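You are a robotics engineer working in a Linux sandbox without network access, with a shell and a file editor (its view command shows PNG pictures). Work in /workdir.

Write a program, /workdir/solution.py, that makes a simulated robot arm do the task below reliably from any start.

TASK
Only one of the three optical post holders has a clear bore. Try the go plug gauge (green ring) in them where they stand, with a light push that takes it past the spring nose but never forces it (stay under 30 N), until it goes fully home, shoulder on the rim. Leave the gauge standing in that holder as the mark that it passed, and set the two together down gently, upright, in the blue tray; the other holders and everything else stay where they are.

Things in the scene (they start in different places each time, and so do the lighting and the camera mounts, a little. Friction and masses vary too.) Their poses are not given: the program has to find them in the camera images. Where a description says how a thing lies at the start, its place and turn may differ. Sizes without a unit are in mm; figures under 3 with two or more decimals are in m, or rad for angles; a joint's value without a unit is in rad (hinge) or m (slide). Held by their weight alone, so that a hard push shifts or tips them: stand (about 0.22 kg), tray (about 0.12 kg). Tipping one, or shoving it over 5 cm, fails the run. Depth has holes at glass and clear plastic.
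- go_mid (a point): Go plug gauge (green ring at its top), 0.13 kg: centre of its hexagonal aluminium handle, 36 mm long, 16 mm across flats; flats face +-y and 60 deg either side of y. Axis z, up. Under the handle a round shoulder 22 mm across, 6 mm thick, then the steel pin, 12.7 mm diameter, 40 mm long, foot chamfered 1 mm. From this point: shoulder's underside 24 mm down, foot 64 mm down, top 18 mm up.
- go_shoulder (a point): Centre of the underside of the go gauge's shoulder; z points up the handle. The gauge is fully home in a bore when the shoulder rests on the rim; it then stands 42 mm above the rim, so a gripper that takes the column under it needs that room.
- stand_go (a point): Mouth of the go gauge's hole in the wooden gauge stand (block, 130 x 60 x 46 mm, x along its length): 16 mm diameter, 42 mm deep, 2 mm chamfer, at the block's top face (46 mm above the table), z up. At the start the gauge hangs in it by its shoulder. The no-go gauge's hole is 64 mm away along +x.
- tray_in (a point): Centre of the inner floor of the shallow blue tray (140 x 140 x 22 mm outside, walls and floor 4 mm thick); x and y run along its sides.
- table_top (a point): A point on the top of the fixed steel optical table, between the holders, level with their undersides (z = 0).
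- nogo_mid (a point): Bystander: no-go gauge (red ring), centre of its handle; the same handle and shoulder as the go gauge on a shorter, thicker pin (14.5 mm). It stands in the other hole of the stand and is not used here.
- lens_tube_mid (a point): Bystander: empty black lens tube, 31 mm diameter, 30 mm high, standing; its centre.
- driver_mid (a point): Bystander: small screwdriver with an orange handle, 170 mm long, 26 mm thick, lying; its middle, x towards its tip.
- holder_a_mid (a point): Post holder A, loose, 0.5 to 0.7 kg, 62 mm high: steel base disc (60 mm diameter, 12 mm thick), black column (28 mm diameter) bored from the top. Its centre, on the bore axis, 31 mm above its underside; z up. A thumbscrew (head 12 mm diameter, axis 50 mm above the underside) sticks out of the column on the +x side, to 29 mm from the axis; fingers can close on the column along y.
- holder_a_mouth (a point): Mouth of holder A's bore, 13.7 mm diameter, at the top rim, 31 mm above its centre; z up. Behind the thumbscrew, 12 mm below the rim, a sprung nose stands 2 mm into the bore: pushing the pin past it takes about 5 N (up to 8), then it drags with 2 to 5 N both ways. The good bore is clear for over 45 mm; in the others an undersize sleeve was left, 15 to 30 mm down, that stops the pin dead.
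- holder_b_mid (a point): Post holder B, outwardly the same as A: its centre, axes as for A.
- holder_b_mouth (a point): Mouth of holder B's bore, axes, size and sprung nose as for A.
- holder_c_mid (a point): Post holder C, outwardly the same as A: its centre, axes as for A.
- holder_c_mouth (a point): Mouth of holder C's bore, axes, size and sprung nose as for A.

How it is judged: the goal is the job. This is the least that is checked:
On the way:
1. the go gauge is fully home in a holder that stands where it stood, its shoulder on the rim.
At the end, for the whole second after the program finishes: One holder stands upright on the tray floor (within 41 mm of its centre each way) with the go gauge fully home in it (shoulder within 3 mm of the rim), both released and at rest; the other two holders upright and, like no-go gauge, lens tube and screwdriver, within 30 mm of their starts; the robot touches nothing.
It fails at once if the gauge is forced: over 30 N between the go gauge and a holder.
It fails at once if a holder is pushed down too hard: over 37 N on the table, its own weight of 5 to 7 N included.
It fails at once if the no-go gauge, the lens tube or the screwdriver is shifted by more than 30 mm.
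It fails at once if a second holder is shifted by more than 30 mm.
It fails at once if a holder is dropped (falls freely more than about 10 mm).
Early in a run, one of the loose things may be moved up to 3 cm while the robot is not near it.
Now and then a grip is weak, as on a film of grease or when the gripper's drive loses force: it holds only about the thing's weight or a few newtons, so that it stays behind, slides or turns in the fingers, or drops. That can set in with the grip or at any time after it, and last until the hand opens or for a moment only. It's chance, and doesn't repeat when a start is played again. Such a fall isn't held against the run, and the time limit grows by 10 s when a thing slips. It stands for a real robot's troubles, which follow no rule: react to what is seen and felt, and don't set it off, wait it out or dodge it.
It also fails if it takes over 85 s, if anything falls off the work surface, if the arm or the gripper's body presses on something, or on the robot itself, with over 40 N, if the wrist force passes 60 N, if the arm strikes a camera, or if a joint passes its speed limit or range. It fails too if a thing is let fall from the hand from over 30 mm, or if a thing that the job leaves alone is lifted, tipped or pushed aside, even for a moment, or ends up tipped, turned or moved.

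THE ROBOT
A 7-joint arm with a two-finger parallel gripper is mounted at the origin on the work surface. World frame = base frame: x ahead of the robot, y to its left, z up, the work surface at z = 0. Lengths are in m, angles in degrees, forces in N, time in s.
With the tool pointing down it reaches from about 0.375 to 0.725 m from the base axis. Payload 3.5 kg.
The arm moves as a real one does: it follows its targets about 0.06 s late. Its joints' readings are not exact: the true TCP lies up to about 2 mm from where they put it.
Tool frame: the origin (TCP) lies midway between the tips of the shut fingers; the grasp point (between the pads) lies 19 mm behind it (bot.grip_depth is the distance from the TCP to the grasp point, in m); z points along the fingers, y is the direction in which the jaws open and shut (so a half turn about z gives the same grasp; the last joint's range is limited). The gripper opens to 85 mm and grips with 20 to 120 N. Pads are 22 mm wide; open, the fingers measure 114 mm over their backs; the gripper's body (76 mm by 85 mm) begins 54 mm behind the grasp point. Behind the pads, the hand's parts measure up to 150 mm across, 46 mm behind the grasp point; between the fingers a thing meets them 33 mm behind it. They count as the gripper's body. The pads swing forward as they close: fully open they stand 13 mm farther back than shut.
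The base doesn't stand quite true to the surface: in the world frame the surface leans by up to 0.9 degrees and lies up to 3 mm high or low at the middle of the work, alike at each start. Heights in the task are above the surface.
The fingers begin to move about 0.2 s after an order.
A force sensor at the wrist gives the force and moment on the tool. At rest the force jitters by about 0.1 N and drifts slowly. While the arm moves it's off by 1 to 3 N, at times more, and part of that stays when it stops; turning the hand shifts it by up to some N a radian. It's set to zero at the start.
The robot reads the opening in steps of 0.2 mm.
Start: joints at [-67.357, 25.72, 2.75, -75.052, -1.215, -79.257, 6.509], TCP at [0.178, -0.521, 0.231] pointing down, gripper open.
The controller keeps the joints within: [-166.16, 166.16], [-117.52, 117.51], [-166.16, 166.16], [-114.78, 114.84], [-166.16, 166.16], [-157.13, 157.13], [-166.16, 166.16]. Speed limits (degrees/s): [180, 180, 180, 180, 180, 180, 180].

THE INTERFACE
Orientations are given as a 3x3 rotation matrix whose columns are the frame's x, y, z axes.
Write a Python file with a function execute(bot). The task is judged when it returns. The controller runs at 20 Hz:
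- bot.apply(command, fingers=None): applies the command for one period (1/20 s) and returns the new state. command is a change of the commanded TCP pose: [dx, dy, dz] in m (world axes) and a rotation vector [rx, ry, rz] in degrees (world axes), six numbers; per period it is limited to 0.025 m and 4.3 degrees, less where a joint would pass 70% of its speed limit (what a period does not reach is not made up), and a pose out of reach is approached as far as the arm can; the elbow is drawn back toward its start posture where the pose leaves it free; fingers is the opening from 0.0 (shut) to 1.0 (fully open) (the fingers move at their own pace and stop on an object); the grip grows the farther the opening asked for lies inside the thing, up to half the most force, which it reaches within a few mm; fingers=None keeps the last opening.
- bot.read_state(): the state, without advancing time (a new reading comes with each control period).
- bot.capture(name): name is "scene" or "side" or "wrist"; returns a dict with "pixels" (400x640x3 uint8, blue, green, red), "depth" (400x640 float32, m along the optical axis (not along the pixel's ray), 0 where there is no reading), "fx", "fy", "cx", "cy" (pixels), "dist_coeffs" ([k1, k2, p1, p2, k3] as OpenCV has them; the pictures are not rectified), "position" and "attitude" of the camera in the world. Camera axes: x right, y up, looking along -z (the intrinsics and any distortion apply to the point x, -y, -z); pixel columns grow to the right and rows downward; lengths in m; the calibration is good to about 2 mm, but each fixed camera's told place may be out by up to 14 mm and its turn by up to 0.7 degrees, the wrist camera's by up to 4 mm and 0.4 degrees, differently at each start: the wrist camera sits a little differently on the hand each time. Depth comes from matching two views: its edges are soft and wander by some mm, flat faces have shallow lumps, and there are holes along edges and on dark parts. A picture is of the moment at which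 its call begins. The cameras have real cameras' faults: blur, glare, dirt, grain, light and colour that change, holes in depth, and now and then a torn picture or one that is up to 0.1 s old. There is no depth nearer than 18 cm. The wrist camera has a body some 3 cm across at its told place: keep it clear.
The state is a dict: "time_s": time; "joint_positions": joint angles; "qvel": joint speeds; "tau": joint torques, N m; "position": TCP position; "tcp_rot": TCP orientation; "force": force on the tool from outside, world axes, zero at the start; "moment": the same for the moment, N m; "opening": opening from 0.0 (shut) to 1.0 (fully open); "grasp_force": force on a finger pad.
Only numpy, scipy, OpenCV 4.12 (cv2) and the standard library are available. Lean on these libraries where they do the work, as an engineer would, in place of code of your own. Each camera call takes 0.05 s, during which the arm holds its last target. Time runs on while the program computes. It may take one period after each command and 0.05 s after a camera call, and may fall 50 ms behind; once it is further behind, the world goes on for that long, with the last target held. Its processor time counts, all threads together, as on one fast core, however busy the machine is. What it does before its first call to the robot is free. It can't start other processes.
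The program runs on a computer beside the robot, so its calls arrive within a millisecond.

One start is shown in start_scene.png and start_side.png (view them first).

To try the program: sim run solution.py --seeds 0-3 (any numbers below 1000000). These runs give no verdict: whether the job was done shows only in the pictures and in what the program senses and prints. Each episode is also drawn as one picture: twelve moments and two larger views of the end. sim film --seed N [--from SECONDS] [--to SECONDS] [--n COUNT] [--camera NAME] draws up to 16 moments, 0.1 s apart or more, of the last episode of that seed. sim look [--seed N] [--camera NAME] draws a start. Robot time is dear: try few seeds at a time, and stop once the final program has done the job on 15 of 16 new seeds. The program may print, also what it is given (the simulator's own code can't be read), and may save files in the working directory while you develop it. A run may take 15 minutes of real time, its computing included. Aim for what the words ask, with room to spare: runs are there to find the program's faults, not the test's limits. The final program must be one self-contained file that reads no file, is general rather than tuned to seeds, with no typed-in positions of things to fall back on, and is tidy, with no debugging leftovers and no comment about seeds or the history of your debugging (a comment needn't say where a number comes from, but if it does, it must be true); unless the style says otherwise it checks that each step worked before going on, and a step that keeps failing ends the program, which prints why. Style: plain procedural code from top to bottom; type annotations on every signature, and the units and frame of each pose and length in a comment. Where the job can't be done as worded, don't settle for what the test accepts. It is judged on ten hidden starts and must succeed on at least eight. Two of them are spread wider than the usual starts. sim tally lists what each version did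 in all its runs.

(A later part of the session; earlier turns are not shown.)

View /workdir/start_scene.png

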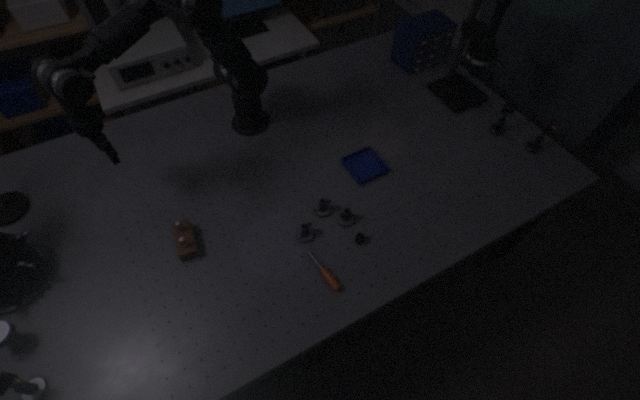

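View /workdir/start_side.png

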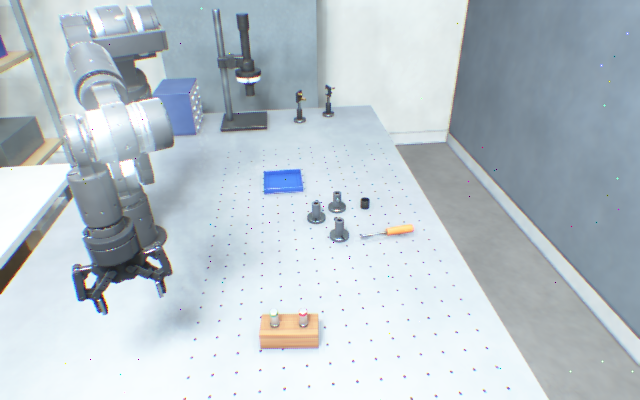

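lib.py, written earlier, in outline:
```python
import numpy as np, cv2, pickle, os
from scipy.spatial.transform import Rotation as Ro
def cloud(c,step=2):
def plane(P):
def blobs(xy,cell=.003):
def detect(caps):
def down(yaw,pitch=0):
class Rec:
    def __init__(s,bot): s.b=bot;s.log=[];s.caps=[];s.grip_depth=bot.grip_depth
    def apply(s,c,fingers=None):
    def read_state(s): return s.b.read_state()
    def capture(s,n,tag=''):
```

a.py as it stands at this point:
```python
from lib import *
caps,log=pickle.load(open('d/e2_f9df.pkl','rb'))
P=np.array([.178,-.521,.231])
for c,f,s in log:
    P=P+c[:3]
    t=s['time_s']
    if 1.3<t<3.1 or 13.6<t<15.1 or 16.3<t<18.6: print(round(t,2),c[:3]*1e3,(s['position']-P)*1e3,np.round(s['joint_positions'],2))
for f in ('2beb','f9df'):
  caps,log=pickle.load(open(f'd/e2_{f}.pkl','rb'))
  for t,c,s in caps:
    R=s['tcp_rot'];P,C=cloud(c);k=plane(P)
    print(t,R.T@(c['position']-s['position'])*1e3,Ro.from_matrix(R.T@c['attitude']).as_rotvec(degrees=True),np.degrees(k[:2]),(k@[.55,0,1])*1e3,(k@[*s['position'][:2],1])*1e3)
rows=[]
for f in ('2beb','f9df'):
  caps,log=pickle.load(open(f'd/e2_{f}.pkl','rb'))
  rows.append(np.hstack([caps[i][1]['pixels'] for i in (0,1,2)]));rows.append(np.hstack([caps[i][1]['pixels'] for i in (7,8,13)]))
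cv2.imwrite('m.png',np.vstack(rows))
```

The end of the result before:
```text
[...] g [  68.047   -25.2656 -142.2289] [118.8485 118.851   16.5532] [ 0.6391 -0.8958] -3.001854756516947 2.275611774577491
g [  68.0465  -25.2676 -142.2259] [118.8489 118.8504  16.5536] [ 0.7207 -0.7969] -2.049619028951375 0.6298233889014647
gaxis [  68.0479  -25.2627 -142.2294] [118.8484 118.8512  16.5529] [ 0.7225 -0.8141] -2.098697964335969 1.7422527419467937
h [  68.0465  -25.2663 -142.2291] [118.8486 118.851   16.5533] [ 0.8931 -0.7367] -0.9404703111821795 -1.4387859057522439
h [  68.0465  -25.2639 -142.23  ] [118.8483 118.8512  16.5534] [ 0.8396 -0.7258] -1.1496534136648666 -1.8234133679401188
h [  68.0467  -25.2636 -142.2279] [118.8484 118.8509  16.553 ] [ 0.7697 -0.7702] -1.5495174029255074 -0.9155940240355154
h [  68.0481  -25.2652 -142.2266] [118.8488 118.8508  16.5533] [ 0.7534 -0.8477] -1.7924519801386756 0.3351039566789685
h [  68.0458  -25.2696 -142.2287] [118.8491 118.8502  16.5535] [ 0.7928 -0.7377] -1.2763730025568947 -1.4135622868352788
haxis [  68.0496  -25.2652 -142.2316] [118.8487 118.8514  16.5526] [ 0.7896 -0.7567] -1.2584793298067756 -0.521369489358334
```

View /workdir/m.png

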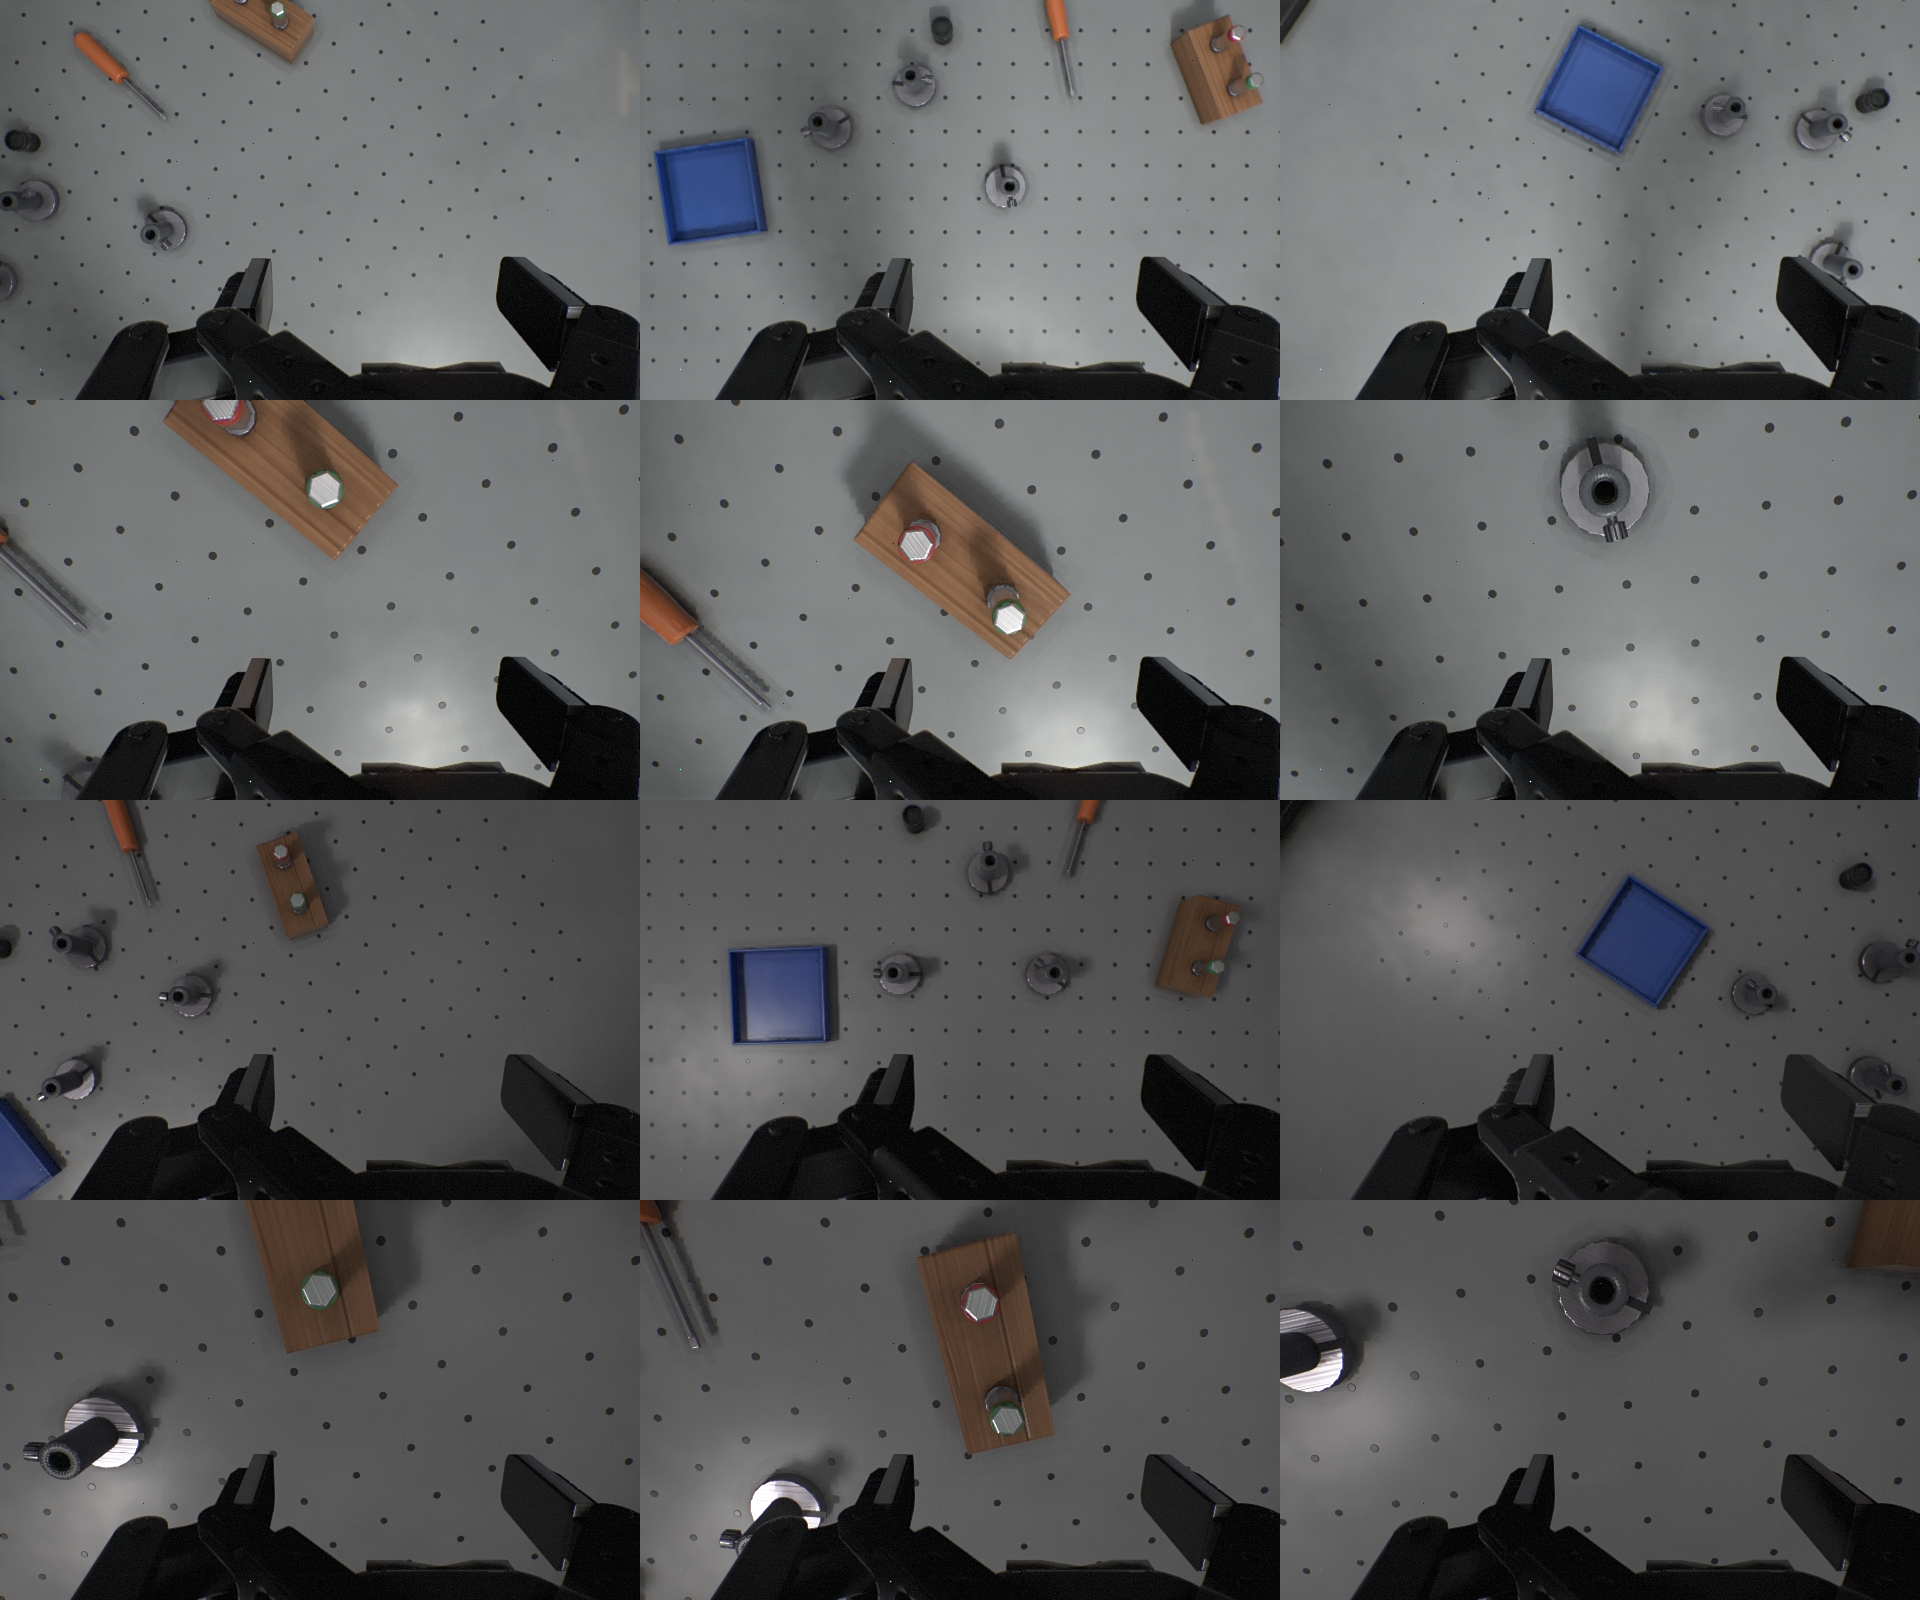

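```bash
cd /workdir; cat >> lib.py <<'E'
def project(c,P):
    q=(P-c['position'])@c['attitude']*[1,-1,-1]
    x,y=q[...,0]/q[...,2],q[...,1]/q[...,2];r=x*x+y*y;k1,k2,p1,p2,k3=c['dist_coeffs']
    f=1+r*(k1+r*(k2+r*k3))
    return (c['fx']*(x*f+2*p1*x*y+p2*(r+2*x*x))+c['cx']).astype('f4'),(c['fy']*(y*f+2*p2*x*y+p1*(r+2*y*y))+c['cy']).astype('f4')
def sample(c,P):
    u,v=project(c,P);return cv2.remap(c['pixels'].astype('f4'),u,v,cv2.INTER_LINEAR)
def ortho(c,p,half=.02,res=.0002):
    a=np.arange(-half,half+res/2,res);X,Y=np.meshgrid(a,a)
    return sample(c,p+np.dstack([X,Y,0*X]))
def top(c,xy,h,rad):
    P,C=cloud(c,1);k=plane(P[::4]);z=P[:,2]-P[:,:2]@k[:2]-k[2]
    for r in (.03,rad+.004,rad+.002):
        m=(abs(z-h)<.003)&(np.linalg.norm(P[:,:2]-xy,axis=1)<r);xy=P[m,:2].mean(0)
    return np.r_[xy,np.median(P[m,2])],np.median(z[m]),m.sum()
E
cat > a.py <<'E'
from lib import *
import sys
def bore(c,p):
    p=p.copy();th=np.linspace(0,2*np.pi,48,endpoint=False);rr=np.arange(.003,.0105,.0001);U=np.c_[np.cos(th),np.sin(th),0*th]
    for it in range(3):
        I=sample(c,p+U[:,None]*rr[None,:,None]).mean(2)
        I=cv2.GaussianBlur(I,(0,0),2,sigmaY=.01)
        lo=np.median(I[:,:8]);hi=np.median(I[:,-8:]);t=lo+.4*(hi-lo)
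        r=rr[0]+.0001*(I<t).sum(1)
        A=np.c_[U[:,:2],np.ones(48)];m=np.ones(48,bool)
        for j in range(3):
            x=np.linalg.lstsq(A[m],r[m],rcond=None)[0];e=abs(A@x-r);m=e<max(.0002,2*np.median(e))
        p[:2]+=x[:2]
    return p,x[2],np.median(e),lo,hi
def ring(c,p):
    res=.0002;I=ortho(c,p,.016);g=(I[...,1]-.5*I[...,0]-.5*I[...,2])/(I.mean(2)+10)
    a=np.arange(-60,61)*res;X,Y=np.meshgrid(a,a);best=[]
    for ang in np.radians(np.arange(0,60,3)):
        d=np.max([X*np.cos(ang+i*np.pi/3)+Y*np.sin(ang+i*np.pi/3) for i in range(6)],0)
        T=np.clip((d-.008)/.0006+.5,0,1)*np.clip((.0098-np.hypot(X,Y))/.0006+.5,0,1)
        S=cv2.matchTemplate(g.astype('f4'),cv2.GaussianBlur(T.astype('f4'),(0,0),2),cv2.TM_CCOEFF_NORMED);_,s,_,l=cv2.minMaxLoc(S);best.append((s,np.degrees(ang),l))
    s,ang,l=max(best)
    return p+np.r_[(np.array(l)-20)*res,0],ang,s,g
rows=[]
for f,g,h in (('2beb',[.6256,-.3445],[.4918,-.0362]),('f9df',[.5173,-.299],[.5099,-.0972])):
  caps,log=pickle.load(open(f'd/e2_{f}.pkl','rb'))
  for tag in 'gh':
    A=[];B=[];B2=[];ims=[];im2=[]
    for t,c,s in caps:
      if t[0]!=tag: continue
      if tag=='g':
        p,z,n=top(c,g,.088,.01);q,*o,gi=ring(c,p);im2.append(np.dstack([np.clip(gi*400+128,0,255)]*3))
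      else:
        p,z,n=top(c,h,.062,.014);q,*o=bore(c,p)
      ims.append(ortho(c,q,.016)*1.5)
      print(t,p*1e3,round(z*1e3,1),n,q*1e3,np.array(o))
      A.append(np.c_[np.eye(2),s['tcp_rot'][:2,:2]]);B.append(q[:2]*1e3);B2.append(p[:2]*1e3)
    for b in (B,B2):
      x=np.linalg.lstsq(np.vstack(A[:5]),np.hstack(b[:5]),rcond=None)[0];print(x,np.hstack(b)-np.vstack(A)@x)
    rows.append(np.hstack(ims))
    if im2: rows.append(np.hstack(im2))
cv2.imwrite('m.png',cv2.resize(np.vstack(rows),None,fx=1.5,fy=1.5))
E
python3 a.py
```

View /workdir/m.png

```text
g [ 627.8701 -347.5633   90.2114] 88.0 1051 [ 627.4701 -347.3633   90.2114] [51.      0.9253]
g [ 627.5862 -346.2315   89.7288] 87.9 1041 [ 627.1862 -346.4315   89.7288] [51.      0.9068]
g [ 625.9022 -345.598    89.3479] 87.9 1045 [ 625.9022 -345.998    89.3479] [51.     0.914]
g [ 624.955  -346.447    89.2946] 87.9 1037 [ 625.355  -346.647    89.2946] [51.      0.9145]
g [ 626.7817 -345.7577   89.6933] 88.0 1029 [ 626.3817 -346.1577   89.6933] [51.      0.9183]
gaxis [ 627.786  -345.935    89.7911] 87.9 833 [ 627.186  -346.135    89.7911] [51.      0.8273]
[ 626.3028 -347.0879   -0.2516   -1.0488] [ 0.1272  0.0104  0.1153 -0.1008 -0.1302  0.0457  0.0922  0.1551 -0.2045 -0.1105  0.5981 -0.0874]
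[ 626.3367 -347.1019   -0.2385   -1.5031] [ 0.1019  0.0551  0.0857 -0.1102 -0.1691  0.0053  0.0498  0.1383 -0.0682 -0.0886  0.9338 -0.265 ]
h [494.0214 -39.2624  58.8545] 62.0 1592 [492.9762 -39.1365  58.8545] [ 0.0066  0.0003  8.0399 97.9316]
h [493.0955 -37.983   58.6899] 62.0 1528 [492.2296 -38.1059  58.6899] [ 0.0066  0.0002  6.7811 71.9369]
h [491.2862 -37.8974  58.4129] 62.0 1548 [490.6607 -38.607   58.4129] [ 0.0066  0.0002  6.0157 79.7955]
h [490.7447 -39.5152  58.2534] 62.0 1544 [490.2384 -39.8393  58.2534] [ 0.0067  0.0002  6.298  85.5416]
h [492.2347 -37.6752  58.6056] 62.1 1550 [491.1112 -38.2084  58.6056] [ 0.0066  0.0002  6.3496 87.1037]
haxis [492.7492 -37.4945  58.7228] 62.0 1292 [491.85   -38.1934  58.7228] [  0.0071   0.0001  11.3197 103.4471]
[491.643  -39.5318  -0.4652  -1.3459] [-0.0428  0.0283  0.2134  0.0516  0.022  -0.0849 -0.0281  0.0575 -0.1646 -0.0525  0.572  -0.0382]
[492.3387 -39.3839  -0.2364  -1.6653] [ 0.0047  0.0059  0.0146 -0.1085 -0.1154  0.0898  0.0843 -0.0179  0.0118  0.0307  0.5237  0.2113]
g [ 515.7181 -299.9543   89.9813] 87.9 1060 [ 515.5181 -299.7543   89.9813] [24.      0.8663]
g [ 517.4814 -300.1318   89.7355] 87.9 1042 [ 517.2814 -300.3318   89.7355] [24.      0.9025]
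g [ 518.3895 -298.4758   89.3682] 87.9 1048 [ 518.3895 -298.8758   89.3682] [24.      0.9142]
g [ 517.6899 -296.7096   89.2275] 87.9 1030 [ 517.8899 -296.9096   89.2275] [24.      0.8937]
g [ 518.2893 -299.5049   89.5251] 87.8 1035 [ 517.8893 -299.7049   89.5251] [24.    0.91]
gaxis [ 519.178  -299.3866   89.5964] 87.8 853 [ 518.978  -299.3866   89.5964] [24.      0.7551]
[ 516.6429 -298.4348    1.8144    0.3901] [ 0.1169  0.0596  0.0724 -0.1296 -0.0678 -0.0507  0.007   0.1443 -0.1285 -0.0236  0.9587  0.2931]
[ 516.6467 -298.3963    1.8872    0.0908] [ 0.0899  0.0333 -0.0271 -0.0541 -0.1444  0.0115  0.0268  0.0939  0.0548 -0.0846  0.9423  0.0318]
h [508.4046 -99.8786  61.5955] 61.9 1614 [508.1313 -98.9868  61.5955] [ 0.0068  0.0002  6.6672 57.3018]
h [510.4236 -99.3671  61.3987] 61.9 1599 [509.8708 -98.7796  61.3987] [ 0.0069  0.0002  6.383  55.077 ]
h [510.7701 -97.1655  61.1066] 61.9 1498 [510.4806 -97.1361  61.1066] [ 0.007   0.0002  6.1594 56.0267]
h [509.1309 -95.8712  61.0081] 61.9 1551 [509.2897 -95.6701  61.0081] [ 0.0069  0.0001  6.9567 56.7398]
h [510.8193 -98.3207  61.2694] 61.8 1558 [510.3139 -98.0288  61.2694] [ 0.0068  0.0002  6.3585 54.5577]
haxis [511.5083 -97.9267  61.329 ] 61.8 1300 [510.5809 -97.8537  61.329 ] [ 0.0069  0.0001  5.0997 55.9339]
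[508.7126 -97.3793   1.742    0.3027] [ 0.0386  0.0484  0.0384 -0.0319  0.0233 -0.0439 -0.0465  0.0547 -0.0538 -0.0273  0.2137  0.1491]
[508.7858 -97.9092   2.0916  -0.0052] [ 0.001   0.087   0.0523 -0.0937  0.0108  0.0508 -0.0417 -0.0175 -0.0224 -0.0265  0.6669  0.369 ]
[ WARN:0@6.103] global loadsave.cpp:1063 imwrite_ Unsupported depth image for selected encoder is fallbacked to CV_8U.
```

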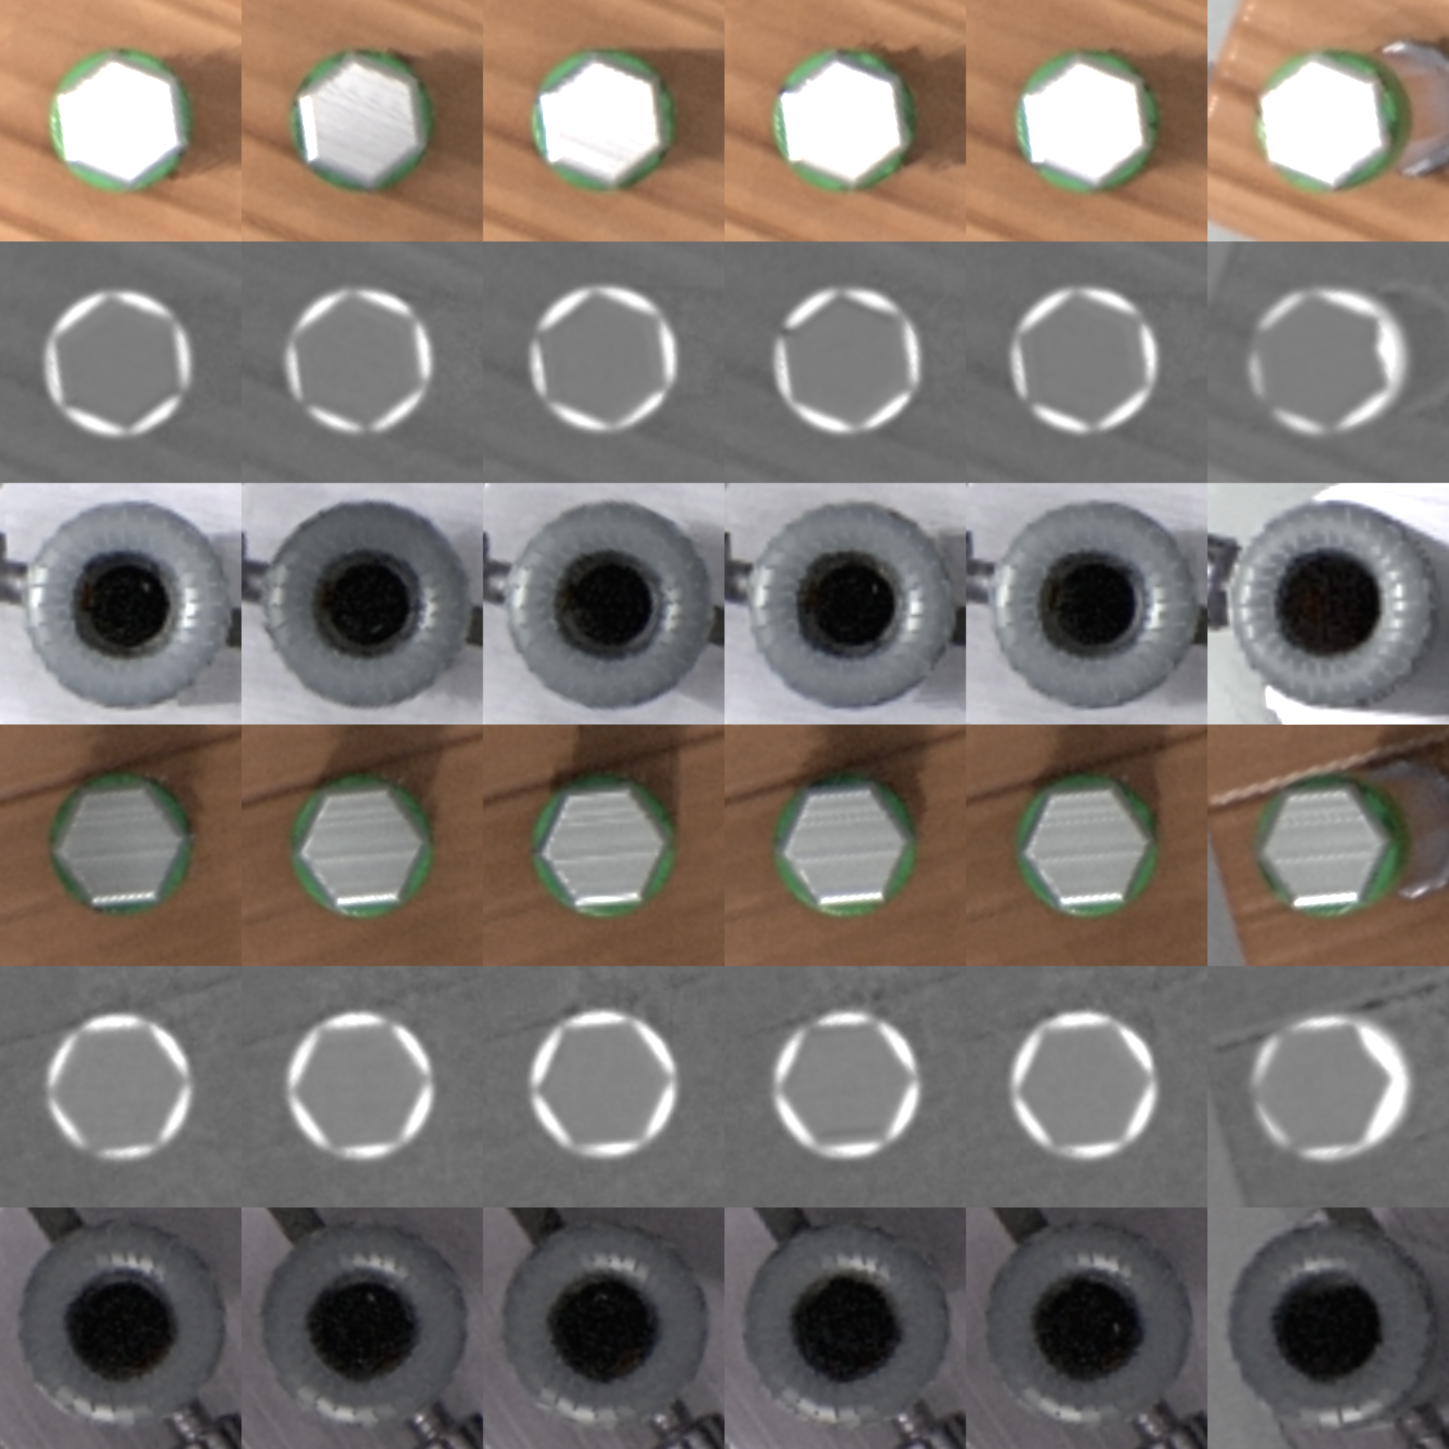

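```bash
cd /workdir; cat > solution.py <<'E'
"""Find the post holder with the clear bore using the go gauge, and stand the two in the tray.

Units: metres, newtons, seconds; yaws and tilts in degrees. Points, directions and forces are in
the world (base) frame unless a comment says "tool frame". A "height" is measured from the table
surface along its normal. A "yaw" is the heading of the tool's x axis about that normal.
"""
from dataclasses import dataclass, field
from typing import Any

import cv2
import numpy as np
from scipy import ndimage
from scipy.spatial.transform import Rotation

Vec = np.ndarray
Shot = dict[str, Any]

PERIOD = 0.05               # s, control period
FULL_OPENING = 0.085        # m

# The things, m.
STAND_HEIGHT = 0.046
HOLDER_HEIGHT = 0.062
COLUMN_WIDTH = 0.028
HANDLE_WIDTH = 0.016        # across flats
PIN_LENGTH = 0.040
GAUGE_HEAD = 0.042          # shoulder's underside to the gauge's top
TRAY_FLOOR = 0.004

# How they are viewed and held, m along the tool's z axis.
VIEW_GAP = 0.085            # TCP above a feature during a close look
GAUGE_GRIP = 0.0085         # TCP above the shoulder's underside
FOOT = GAUGE_GRIP + PIN_LENGTH  # TCP to the foot of the held gauge
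COLUMN_GRIP = 0.008         # TCP below the rim; leaves room for the gauge between the fingers
TRAVEL_HEIGHT = HOLDER_HEIGHT + VIEW_GAP    # TCP height at which the held gauge clears everything


class StepFailed(Exception):
    """A step could not be completed; the message says why."""


@dataclass
class Rig:
    """The robot, its current target and what has been learnt about its set-up."""
    bot: Any
    state: dict[str, Any]   # latest reading
    position: Vec           # TCP target, m, world
    rotation: Vec           # tool target orientation, world
    plane: Vec = field(default_factory=lambda: np.zeros(3))     # table: z = [x, y, 1] @ plane, m
    level: Vec = field(default_factory=lambda: np.eye(3))       # turns world z onto the table normal
    camera: Vec = field(default_factory=lambda: np.zeros(3))    # wrist camera's place, m, tool frame
    offset: Vec = field(default_factory=lambda: np.zeros(3))    # error of its told place, m, tool frame


# ---------------------------------------------------------------- geometry

def wrap(angle: Any, period: float = 360.0) -> Any:
    """The angle (degrees) brought to within half a period of zero."""
    return (angle + period / 2) % period - period / 2


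def bearing(vector: Vec) -> float:
    """Heading (degrees) of a world vector's horizontal part."""
    return float(np.degrees(np.arctan2(vector[1], vector[0])))


def facing(rig: Rig, yaw: float, pitch: float = 0.0) -> Vec:
    """Tool orientation pointing at the table, swung `pitch` degrees toward its own x axis."""
    turn = Rotation.from_euler("yz", [-pitch, yaw], degrees=True).as_matrix()
    return rig.level @ turn @ np.diag([1.0, -1.0, -1.0])


def up(rig: Rig) -> Vec:
    """The table's unit normal, world."""
    return rig.level[:, 2]


def height_of(plane: Vec, points: Vec) -> Vec:
    """Heights (m) of world points above a table plane."""
    return points[..., 2] - points[..., :2] @ plane[:2] - plane[2]


def at_height(rig: Rig, point: Vec, height: float) -> Vec:
    """The world point (m) at the given height on the table normal through `point`."""
    return point + up(rig) * (height - height_of(rig.plane, point))


def turn_between(start: Vec, goal: Vec) -> Vec:
    """World rotation vector (degrees) from one orientation to another."""
    return Rotation.from_matrix(goal @ start.T).as_rotvec(degrees=True)


# ---------------------------------------------------------------- motion

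def step(rig: Rig, position: Vec, rotation: Vec | None = None, trim: Vec | float = 0.25) -> None:
    """Run one period toward a TCP pose (m, world).

    The arm should by now be at the previous target; `trim` is the share of what it lacks, per
    world axis, that is added to the command.
    """
    rotation = rig.rotation if rotation is None else rotation
    move = position - rig.position
    turn = turn_between(rig.rotation, rotation)
    lack = rig.position - rig.state["position"] - rig.lag[:3]
    twist = turn_between(rig.state["tcp_rot"], rig.rotation) - rig.lag[3:]
    command = np.r_[move + trim * np.clip(lack, -0.01, 0.01), turn + 0.15 * np.clip(twist, -3, 3)]
    rig.lag = 1.1 * np.r_[move, turn]
    rig.state = rig.bot.apply(command)
    rig.position, rig.rotation = position, rotation


FREE_Z = np.array([0.25, 0.25, 0.0])    # trim that leaves the vertical alone, for contact


def pause(rig: Rig, seconds: float, trim: Vec | float = 0.25) -> Vec:
    """Hold the target; return the mean wrist force (N, world) over the later half of the wait."""
    forces = []
    for _ in range(round(seconds / PERIOD)):
        step(rig, rig.position, trim=trim)
        forces.append(rig.state["force"])
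    return np.mean(forces[len(forces) // 2:], axis=0)


def move(rig: Rig, position: Vec, rotation: Vec | None = None, speed: float = 0.35) -> None:
    """Go smoothly in a straight line to a TCP pose (m, world) at no more than `speed` m/s."""
    start, start_rotation = rig.position, rig.rotation
    turn = turn_between(start_rotation, start_rotation if rotation is None else rotation)
    distance = np.linalg.norm(position - start)
    seconds = max(1.5 * distance / speed, 1.5 * np.linalg.norm(turn) / 78, np.sqrt(5 * distance), 0.1)
    count = int(np.ceil(seconds / PERIOD))
    for i in range(1, count + 1):
        share = (i / count) ** 2 * (3 - 2 * i / count)
        partial = Rotation.from_rotvec(turn * share, degrees=True).as_matrix()
        step(rig, start + (position - start) * share, partial @ start_rotation)


def settle(rig: Rig, tolerance: float = 0.0003) -> None:
    """Wait, up to 1.2 s, until the TCP has stayed within `tolerance` m of its target."""
    quiet = 0
    for _ in range(24):
        step(rig, rig.position)
        quiet = quiet + 1 if np.linalg.norm(rig.state["position"] - rig.position) < tolerance else 0
        if quiet == 3:
            return


def order_fingers(rig: Rig, width: float) -> None:
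    """Order an opening of `width` m without waiting for it."""
    rig.state = rig.bot.apply(np.zeros(6), width / FULL_OPENING)
    rig.lag = np.zeros(6)


def opening(rig: Rig) -> float:
    """The gap between the pads, m."""
    return float(rig.state["opening"]) * FULL_OPENING


def set_fingers(rig: Rig, width: float) -> float:
    """Order an opening of `width` m, wait for the fingers to stop and return their gap, m."""
    order_fingers(rig, width)
    pause(rig, 0.25, FREE_Z)
    gaps = [opening(rig)]
    while len(gaps) < 4 or (abs(gaps[-1] - gaps[-4]) > 0.0003 and len(gaps) < 40):
        step(rig, rig.position, trim=FREE_Z)
        gaps.append(opening(rig))
    return gaps[-1]


def feel_down(rig: Rig, distance: float, speed: float, force: float, tare: Vec) -> bool:
    """Descend at `speed` m/s for up to `distance` m; True if the wrist met `force` N above `tare`."""
    for _ in range(int(distance / (speed * PERIOD))):
        step(rig, rig.position - up(rig) * speed * PERIOD, trim=FREE_Z)
        if (rig.state["force"] - tare) @ up(rig) > force:
            return True
    return False


# ---------------------------------------------------------------- seeing

RAYS: dict[int, Vec] = {}   # wrist camera's pixel rays at unit depth (camera frame), by pixel stride


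def take_shot(rig: Rig) -> Shot:
    """A wrist picture with its calibrated camera place, its point cloud and the table plane in it."""
    shot = dict(rig.bot.capture("wrist"))
    shot["tool"] = rig.state["tcp_rot"]
    rig.camera = shot["tool"].T @ (shot["position"] - rig.state["position"])
    shot["position"] = shot["position"] - shot["tool"] @ rig.offset
    if not RAYS:
        rows, columns = np.indices(shot["depth"].shape, dtype=np.float32)[:, ::2, ::2]
        matrix = np.array([[shot["fx"], 0, shot["cx"]], [0, shot["fy"], shot["cy"]], [0, 0, 1]])
        flat = cv2.undistortPoints(np.dstack([columns, rows]).reshape(-1, 1, 2), matrix,
                                   np.asarray(shot["dist_coeffs"])).reshape(-1, 2)
        RAYS[2] = np.c_[flat[:, 0], -flat[:, 1], -np.ones(len(flat))]
    depth = shot["depth"][::2, ::2].ravel()
    valid = depth > 0
    points = (RAYS[2][valid] * depth[valid, None]) @ shot["attitude"].T + shot["position"]
    colours = shot["pixels"][::2, ::2].reshape(-1, 3)[valid].astype(np.float32) + 1
    shot["plane"] = fit_table(points)
    shot["points"] = points
    shot["heights"] = height_of(shot["plane"], points)
    shot["white"] = np.median(colours[abs(shot["heights"]) < 0.004][::10], axis=0)
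    shot["colours"] = colours / shot["white"]
    return shot


def fit_table(points: Vec) -> Vec:
    """The plane z = [x, y, 1] @ plane through the table's share of the world points (m)."""
    points = points[(abs(points[:, 2]) < 0.03) & (np.hypot(points[:, 0], points[:, 1]) < 0.85)][::7]
    if len(points) < 200:
        raise StepFailed("the wrist camera does not see the table")
    design = np.c_[points[:, :2], np.ones(len(points))]
    plane = np.array([0.0, 0.0, np.median(points[:, 2])])
    for band in (0.012, 0.005, 0.003, 0.002):
        near = abs(height_of(plane, points)) < band
        plane = np.linalg.lstsq(design[near], points[near, 2], rcond=None)[0]
    return plane


def colours_at(shot: Shot, points: Vec) -> Vec:
    """Colours (BGR, the table being 1) that the picture shows at a 2-D array of world points (m)."""
    local = (points.reshape(-1, 3) - shot["position"]) @ shot["attitude"] * [1, -1, -1]
    x, y = local[:, 0] / local[:, 2], local[:, 1] / local[:, 2]
    k1, k2, p1, p2, k3 = shot["dist_coeffs"]
    r2 = x * x + y * y
    radial = 1 + r2 * (k1 + r2 * (k2 + r2 * k3))
    column = shot["fx"] * (x * radial + 2 * p1 * x * y + p2 * (r2 + 2 * x * x)) + shot["cx"]
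    row = shot["fy"] * (y * radial + 2 * p2 * x * y + p1 * (r2 + 2 * y * y)) + shot["cy"]
    pixels = np.c_[column, row].astype(np.float32).reshape(*points.shape[:2], 2)
    return cv2.remap(shot["pixels"].astype(np.float32), pixels, None, cv2.INTER_LINEAR) / shot["white"]


def clusters(points: Vec, least: int, cell: float = 0.003) -> list[Vec]:
    """Index arrays of the groups of at least `least` world points (m) that touch, seen from above."""
    if len(points) == 0:
        return []
    cells = ((points[:, :2] - points[:, :2].min(axis=0)) / cell).astype(int)
    grid = np.zeros(cells.max(axis=0) + 1, np.uint8)
    grid[cells[:, 0], cells[:, 1]] = 1
    count, labels = cv2.connectedComponents(cv2.dilate(grid, np.ones((3, 3), np.uint8)))
    labels = labels[cells[:, 0], cells[:, 1]]
    groups = [np.flatnonzero(labels == label) for label in range(1, count)]
    return [group for group in groups if len(group) >= least]


def merge(shots: list[Shot]) -> tuple[Vec, Vec, Vec]:
    """World points (m), heights (m) and colours of what the shots show on the table near the arm."""
    points, heights, colours = (np.concatenate([shot[key] for shot in shots])
                                for key in ("points", "heights", "colours"))
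    radius = np.hypot(points[:, 0], points[:, 1])
    keep = (radius > 0.25) & (radius < 0.85) & (heights > -0.004) & (heights < 0.15)
    return points[keep], heights[keep], colours[keep]


def find_uprights(shots: list[Shot]) -> tuple[list[Vec], list[Vec]]:
    """Tops (m, world) of the holders, best seen first, and of the standing gauges, greenest first."""
    points, heights, colours = merge(shots)
    tall = heights > 0.054
    points, heights, colours = points[tall], heights[tall], colours[tall]
    holders, gauges = [], []
    for group in clusters(points, 12):
        height = np.percentile(heights[group], 85)
        face = points[group[heights[group] > height - 0.004]]
        top = np.median(face, axis=0)
        if np.percentile(np.linalg.norm(face - top, axis=1), 80) > 0.025:
            continue
        if abs(height - HOLDER_HEIGHT) < 0.006:
            holders.append((len(face), top))
        elif height > 0.078:
            blue, green, red = colours[group[heights[group] > height - 0.012]].T
            gauges.append((np.mean((green - red) / (blue + green + red)), top))
    return tuple([top for _, top in sorted(found, key=lambda item: -item[0])]
                 for found in (holders, gauges))


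def find_tray(shots: list[Shot]) -> Vec | None:
    """Centre of the tray's floor (m, world), or None if the shots do not show the whole tray."""
    points, heights, colours = merge(shots)
    blue = (colours[:, 0] > 1.35 * colours[:, 2] + 0.03) & (heights < 0.028)
    points, heights = points[blue], heights[blue]
    for group in sorted(clusters(points, 300), key=len, reverse=True):
        centre, sides, _ = cv2.minAreaRect((points[group, :2] * 1000).astype(np.float32))
        if 125 < min(sides) and max(sides) < 165:
            table = np.mean(points[group, 2] - heights[group])
            return np.r_[np.array(centre) / 1000, table + TRAY_FLOOR]
    return None


def nearest(points: list[Vec], to: Vec, within: float) -> Vec | None:
    """The world point horizontally nearest to `to`, if any is within `within` m."""
    near = [point for point in points if np.linalg.norm((point - to)[:2]) < within]
    return min(near, key=lambda point: np.linalg.norm((point - to)[:2]), default=None)


def fit_bore(shot: Shot, rough: Vec) -> Vec | None:
    """Centre (m, world) of the dark bore in the holder top near `rough`, or None if there is none."""
    angles = np.linspace(0, 2 * np.pi, 48, endpoint=False)
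    spokes = np.c_[np.cos(angles), np.sin(angles), np.zeros(48)]
    design = np.c_[spokes[:, :2], np.ones(48)]
    radii = np.arange(0.003, 0.0105, 0.0001)
    centre = rough.copy()
    for _ in range(4):
        light = colours_at(shot, centre + spokes[:, None] * radii[None, :, None]).mean(axis=2)
        light = ndimage.gaussian_filter1d(light, 2, axis=1)
        dark, rim = np.median(light[:, :8]), np.median(light[:, -8:])
        edge = radii[0] + 0.0001 * (light < dark + 0.4 * (rim - dark)).sum(axis=1)
        good = np.ones(48, bool)
        for _ in range(3):
            circle = np.linalg.lstsq(design[good], edge[good], rcond=None)[0]
            misfit = abs(design @ circle - edge)
            good = misfit < max(0.0002, 2 * np.median(misfit))
        centre[:2] += circle[:2]
    print('  bore', (centre - rough) * 1e3, circle[2], np.median(misfit), dark, rim)
    found = 0.0058 < circle[2] < 0.0078 and np.median(misfit) < 0.0005 and dark < 0.7 * rim
    return centre if found else None


def fit_hexagon(shot: Shot, rough: Vec) -> tuple[Vec, float] | None:
    """Centre (m, world) of the go gauge's top near `rough` and a yaw that squares the pads to its flats.

    Matches the six green slivers of the ring that show around the hexagon; None if they are not there.
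    """
    cell = 0.0002
    x, y = np.meshgrid(*[np.arange(-75, 76) * cell] * 2)
    patch = colours_at(shot, rough + np.dstack([x, y, 0 * x]))
    green = (patch[..., 1] - (patch[..., 0] + patch[..., 2]) / 2) / (patch.mean(axis=2) + 0.1)
    x, y = x[20:-20, 20:-20], y[20:-20, 20:-20]
    ring = np.clip((0.0098 - np.hypot(x, y)) / 0.0006 + 0.5, 0, 1)
    matches = []
    for yaw in range(0, 60, 3):
        normals = np.radians(yaw + np.array([90, 150, 210]))
        reach = np.max([abs(x * np.cos(normal) + y * np.sin(normal)) for normal in normals], axis=0)
        slivers = ring * np.clip((reach - HANDLE_WIDTH / 2) / 0.0006 + 0.5, 0, 1)
        template = cv2.GaussianBlur(slivers.astype(np.float32), (0, 0), 2)
        _, score, _, place = cv2.minMaxLoc(
            cv2.matchTemplate(green.astype(np.float32), template, cv2.TM_CCOEFF_NORMED))
        matches.append((score, yaw, place))
    score, yaw, place = max(matches)
    print('  hex', score, yaw, place)
    return (rough + np.r_[(np.array(place) - 20) * cell, 0], float(yaw)) if score > 0.55 else None


def find_thumbscrew(shot: Shot, mouth: Vec) -> float | None:
    """Heading (degrees) from a holder's mouth (m, world) to its thumbscrew, or None if unseen."""
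    spokes = (shot["points"] - mouth)[:, :2]
    radius = np.linalg.norm(spokes, axis=1)
    head = (radius > 0.019) & (radius < 0.031) & (abs(shot["heights"] - 0.053) < 0.006)
    return bearing(np.median(spokes[head], axis=0)) if head.sum() >= 10 else None


def viewing_yaw(rig: Rig, point: Vec, wanted: float) -> float:
    """The yaw nearest `wanted` at which the camera can be put over a world point (m) within reach."""
    for change in sorted(range(-120, 121, 15), key=abs):
        tcp = point - facing(rig, wanted + change) @ rig.camera
        if 0.39 < np.hypot(tcp[0], tcp[1]) < 0.73 and abs(wrap(wanted + change - bearing(tcp))) < 135:
            return wanted + change
    return bearing(point)


def look_from_above(rig: Rig, point: Vec, yaw: float, gap: float = VIEW_GAP) -> Shot:
    """Put the camera right over a world point (m), the TCP `gap` m higher than it, and take a shot."""
    rotation = facing(rig, viewing_yaw(rig, point, yaw))
    move(rig, point + up(rig) * gap - rotation @ (rig.camera * [1, 1, 0]), rotation)
    settle(rig, 0.0006)
    return take_shot(rig)


def measure_gauge(rig: Rig, rough: Vec, yaw: float) -> tuple[Vec, float, Shot]:
    """The standing go gauge's top (m, world), a yaw square to its flats, and the shot used."""
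    for _ in range(4):
        shot = look_from_above(rig, rough, yaw)
        top = nearest(find_uprights([shot])[1], rough, 0.045)
        if top is None:
            continue
        centred, rough = np.linalg.norm((top - rough)[:2]) < 0.008, top
        fit = fit_hexagon(shot, top) if centred else None
        if fit is not None:
            return *fit, shot
    raise StepFailed("the go gauge cannot be made out from close by")


def measure_holder(rig: Rig, rough: Vec) -> tuple[Vec, float | None]:
    """An empty holder's mouth (m, world) and the heading of its thumbscrew."""
    for _ in range(4):
        shot = look_from_above(rig, rough, bearing(rough))
        top = nearest(find_uprights([shot])[0], rough, 0.045)
        if top is None:
            continue
        centred, rough = np.linalg.norm((top - rough)[:2]) < 0.010, top
        mouth = fit_bore(shot, top) if centred else None
        if mouth is not None:
            return mouth, find_thumbscrew(shot, mouth)
    raise StepFailed("a holder's bore cannot be made out from close by")


# ---------------------------------------------------------------- the job

def survey(rig: Rig) -> tuple[list[Vec], list[Vec], Vec]:
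    """Sweep the reach from high up: tops of the holders and the gauges, and the tray (m, world)."""
    shots = []
    for heading in (-32, 0, 32):
        place = np.array([0.46 * np.cos(np.radians(heading)), 0.46 * np.sin(np.radians(heading)), 0.42])
        move(rig, place, facing(rig, heading, 16), 0.42)
        pause(rig, 0.25)
        shots.append(take_shot(rig))
    rig.plane = np.mean([shot["plane"] for shot in shots], axis=0)
    holders, gauges = find_uprights(shots)
    tray = find_tray(shots)
    print('survey', holders, gauges, tray)
    return holders[:3], gauges[:2], tray


def calibrate(rig: Rig, go: Vec, no_go: Vec) -> tuple[Vec, float]:
    radial = bearing(go)
    along = radial + wrap(bearing(no_go - go) - radial, 180)
    first, flats, first_shot = measure_gauge(rig, go, along + (90 if along < radial else -90))
    yaw = along + wrap(flats - along, 60)
    second, flats, second_shot = measure_gauge(rig, first, yaw)
    change = (first_shot["tool"] - second_shot["tool"])[:2, :2]
    offset = np.r_[np.linalg.solve(change, (first - second)[:2]), 0]
    skew = np.linalg.solve(change, (first_shot["plane"] - second_shot["plane"])[:2])
    slope = second_shot["plane"][:2] - second_shot["tool"][:2, :2] @ skew
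    rig.offset = rig.offset + offset
    rig.level = Rotation.from_rotvec([slope[1], -slope[0], 0]).as_matrix()
    print('calib', offset * 1e3, np.degrees(slope))
    return second - second_shot["tool"] @ offset, yaw + wrap(flats - yaw, 60)


def execute(bot: Any) -> None:
    state = bot.read_state()
    rig = Rig(bot, state, state["position"], state["tcp_rot"])
    rig.lag = np.zeros(6)
    T = lambda s: print(round(rig.state["time_s"], 2), s)
    holders, gauges, tray = survey(rig)
    order_fingers(rig, 0.034)
    top, yaw = calibrate(rig, *gauges)
    T('cal')
    move(rig, top + up(rig) * 0.012, facing(rig, yaw))
    stand = top - up(rig) * GAUGE_HEAD
    move(rig, stand + up(rig) * 0.007)
    settle(rig)
    tare = pause(rig, 0.2)
    hit = feel_down(rig, 0.016, 0.008, 3.0, tare)
    dz = (rig.state["position"] - stand) @ up(rig) + 0.001
    T(('touch', hit, dz))
    rig.offset[2] += dz
    stand = stand + up(rig) * dz
    move(rig, stand + up(rig) * GAUGE_GRIP)
    settle(rig)
    T(('grip', set_fingers(rig, 0.008), rig.state["grasp_force"]))
    bot.capture("wrist")
    move(rig, at_height(rig, rig.position, TRAVEL_HEIGHT))
    pause(rig, .2)
    bot.capture("wrist")
    holders.sort(key=lambda h: np.linalg.norm(h - top))
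    for rough in holders:
        mouth, screw = measure_holder(rig, rough)
        T(('mouth', mouth, screw))
        move(rig, mouth + up(rig) * (FOOT + 0.006))
        settle(rig)
        tare = pause(rig, 0.2)
        bot.capture("wrist")
        T('insert')
        hit = feel_down(rig, 0.050, 0.008, 13.0, tare)
        depth = FOOT - (rig.state["position"] - mouth) @ up(rig)
        T(('depth', hit, depth))
        if depth > 0.036:
            move(rig, rig.position + up(rig) * 0.0008)
            break
        move(rig, mouth + up(rig) * (FOOT + 0.004), speed=0.03)
        move(rig, at_height(rig, rig.position, TRAVEL_HEIGHT))
    set_fingers(rig, 0.036)
    yaw = bearing(mouth) + wrap(screw - bearing(mouth), 180)
    move(rig, mouth + up(rig) * 0.012, facing(rig, yaw))
    settle(rig)
    tare = pause(rig, 0.2)
    T('column')
    hit = feel_down(rig, 0.034, 0.008, 4.0, tare)
    T(('room', hit, (rig.state["position"] - mouth) @ up(rig)))
    move(rig, rig.position + up(rig) * 0.003)
    T(('grip', set_fingers(rig, 0.024), rig.state["grasp_force"], rig.state["force"] - tare))
    move(rig, rig.position + up(rig) * 0.008, speed=0.03)
    T(('lift', pause(rig, 0.4) - tare, opening(rig)))
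    bot.capture("wrist")
    feel_down(rig, 0.012, 0.008, 1.0, tare)
    set_fingers(rig, 0.045)
    move(rig, rig.position + up(rig) * 0.07)
E
cat > harness.py <<'E'

import pickle as _p, os as _os
np.set_printoptions(precision=4,suppress=True,linewidth=160)
_execute=execute
class _Rec:
    def __init__(s,bot): s.b=bot;s.log=[];s.caps=[];s.grip_depth=bot.grip_depth
    def apply(s,c,fingers=None):
        r=s.b.apply(c,fingers);s.log.append((np.array(c),fingers,r));return r
    def read_state(s): return s.b.read_state()
    def capture(s,n):
        st=s.b.read_state();c=s.b.capture(n);s.caps.append((n,c,st));return c
def execute(bot):
    r=_Rec(bot)
    try: _execute(r)
    finally:
        f=f'd/r_{_os.urandom(2).hex()}.pkl';_p.dump((r.caps,r.log),open(f,'wb'));print('saved',f)
E
cat solution.py harness.py > dev.py; sim run dev.py --seeds 5-6
```

```text
seed 5: ran (46.17 s, 0.27 s of it while the program computed)
  peaks (forces smoothed over 0.04 s; joint_speed as a share of its limit): {'wrist_N': 14.29, 'joint_speed': 0.49}
  printed:
    survey [array([ 0.657 , -0.0108,  0.0623]), array([0.5104, 0.1155, 0.0591]), array([ 0.5099, -0.0967,  0.0615])] [array([ 0.518 , -0.298 ,  0.0902]), array([ 0.5782, -0.3157,  0.0912])] [ 0.4796  0.2933 -0.    ]
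      hex 0.8966103792190552 54 (18, 20)
      hex 0.8956272006034851 54 (20, 19)
    calib [1.7841 0.3616 0.    ] [ 0.747  -0.8617]
    10.47 cal
    13.78 ('touch', True, np.float64(0.0026037799649073655))
    15.72 ('grip', 0.01484215456674473, 59.396252324804664)
      bore [-1.1501  0.238   0.    ] 0.006621091389975606 0.00032930568976034195 0.072084665 0.6447761
    18.77 ('mouth', array([ 0.5085, -0.0971,  0.0639]), 55.30569990077467)
    20.56 insert
    23.86 ('depth', True, np.float64(0.018676355682553485))
      bore [-0.9052 -0.0519  0.    ] 0.006836999475808999 0.00014607563042688633 0.066666394 0.65452003
    26.86 ('mouth', array([ 0.6561, -0.0099,  0.0651]), 7.5980800252786205)
    28.26 insert
    34.41 ('depth', True, np.float64(0.04046990066586696))
    36.66 column
    40.91 ('room', False, np.float64(-0.022104741556441928))
    41.51 ('grip', 0.02643758782201405, 61.76450285129249, array([ 0.0011, -0.0842, -7.1012]))
    42.31 ('lift', array([-0.1682, -0.0847, -7.1735]), 0.02643758782201405)
    saved d/r_f05f.pkl
seed 6: ran (53.86 s, 0.96 s of it while the program computed)
  peaks (forces smoothed over 0.04 s; joint_speed as a share of its limit): {'wrist_N': 18.68, 'joint_speed': 0.47}
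  printed:
    survey [array([0.6188, 0.1291, 0.0639]), array([ 0.5086, -0.0215,  0.0639]), array([0.502 , 0.172 , 0.0624])] [array([0.4474, 0.3111, 0.0861]), array([0.5084, 0.2959, 0.0873])] [ 0.5728 -0.2893  0.0101]
      hex 0.9233115315437317 48 (21, 19)
      hex 0.907482922077179 48 (19, 17)
    calib [-1.2786 -0.1589  0.    ] [ 0.987  -0.6437]
    9.47 cal
    12.76 ('touch', True, np.float64(-0.002041018285629917))
    14.16 ('grip', 0.01484215456674473, 59.56977146677673)
      bore [-0.5121 -0.6162  0.    ] 0.006874984563290939 0.00020863309828860008 0.21513575 0.65870935
    16.66 ('mouth', array([0.5035, 0.1719, 0.0608]), 55.6406618926273)
    18.46 insert
    21.71 ('depth', True, np.float64(0.017780502722543206))
      bore [-0.8927 -0.8503  0.    ] 0.006719444853871684 0.00032343377677355274 0.2341116 0.6526191
    24.61 ('mouth', array([0.6219, 0.1278, 0.063 ]), 135.1658599462577)
    25.96 insert
    30.51 ('depth', True, np.float64(0.027817529803447122))
      bore [-0.4023 -0.5428  0.    ] 0.006886570406944115 0.00025983625704866127 0.22614828 0.65769386
    34.31 ('mouth', array([ 0.5113, -0.0226,  0.063 ]), 113.12935281651272)
    35.66 insert
    41.61 ('depth', True, np.float64(0.03984223768105324))
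    44.46 column
    48.71 ('room', False, np.float64(-0.021626848263963862))
    49.31 ('grip', 0.02643758782201405, 61.04363724589348, array([-0.0996, -0.3051, -5.2613]))
    50.16 ('lift', array([-0.0179,  0.0772, -8.2186]), 0.02643758782201405)
    saved d/r_1681.pkl
seed 5 drawn, picture: /workdir/pics/film_8_5.png
seed 6 drawn, picture: /workdir/pics/film_8_6.png
2 run
```

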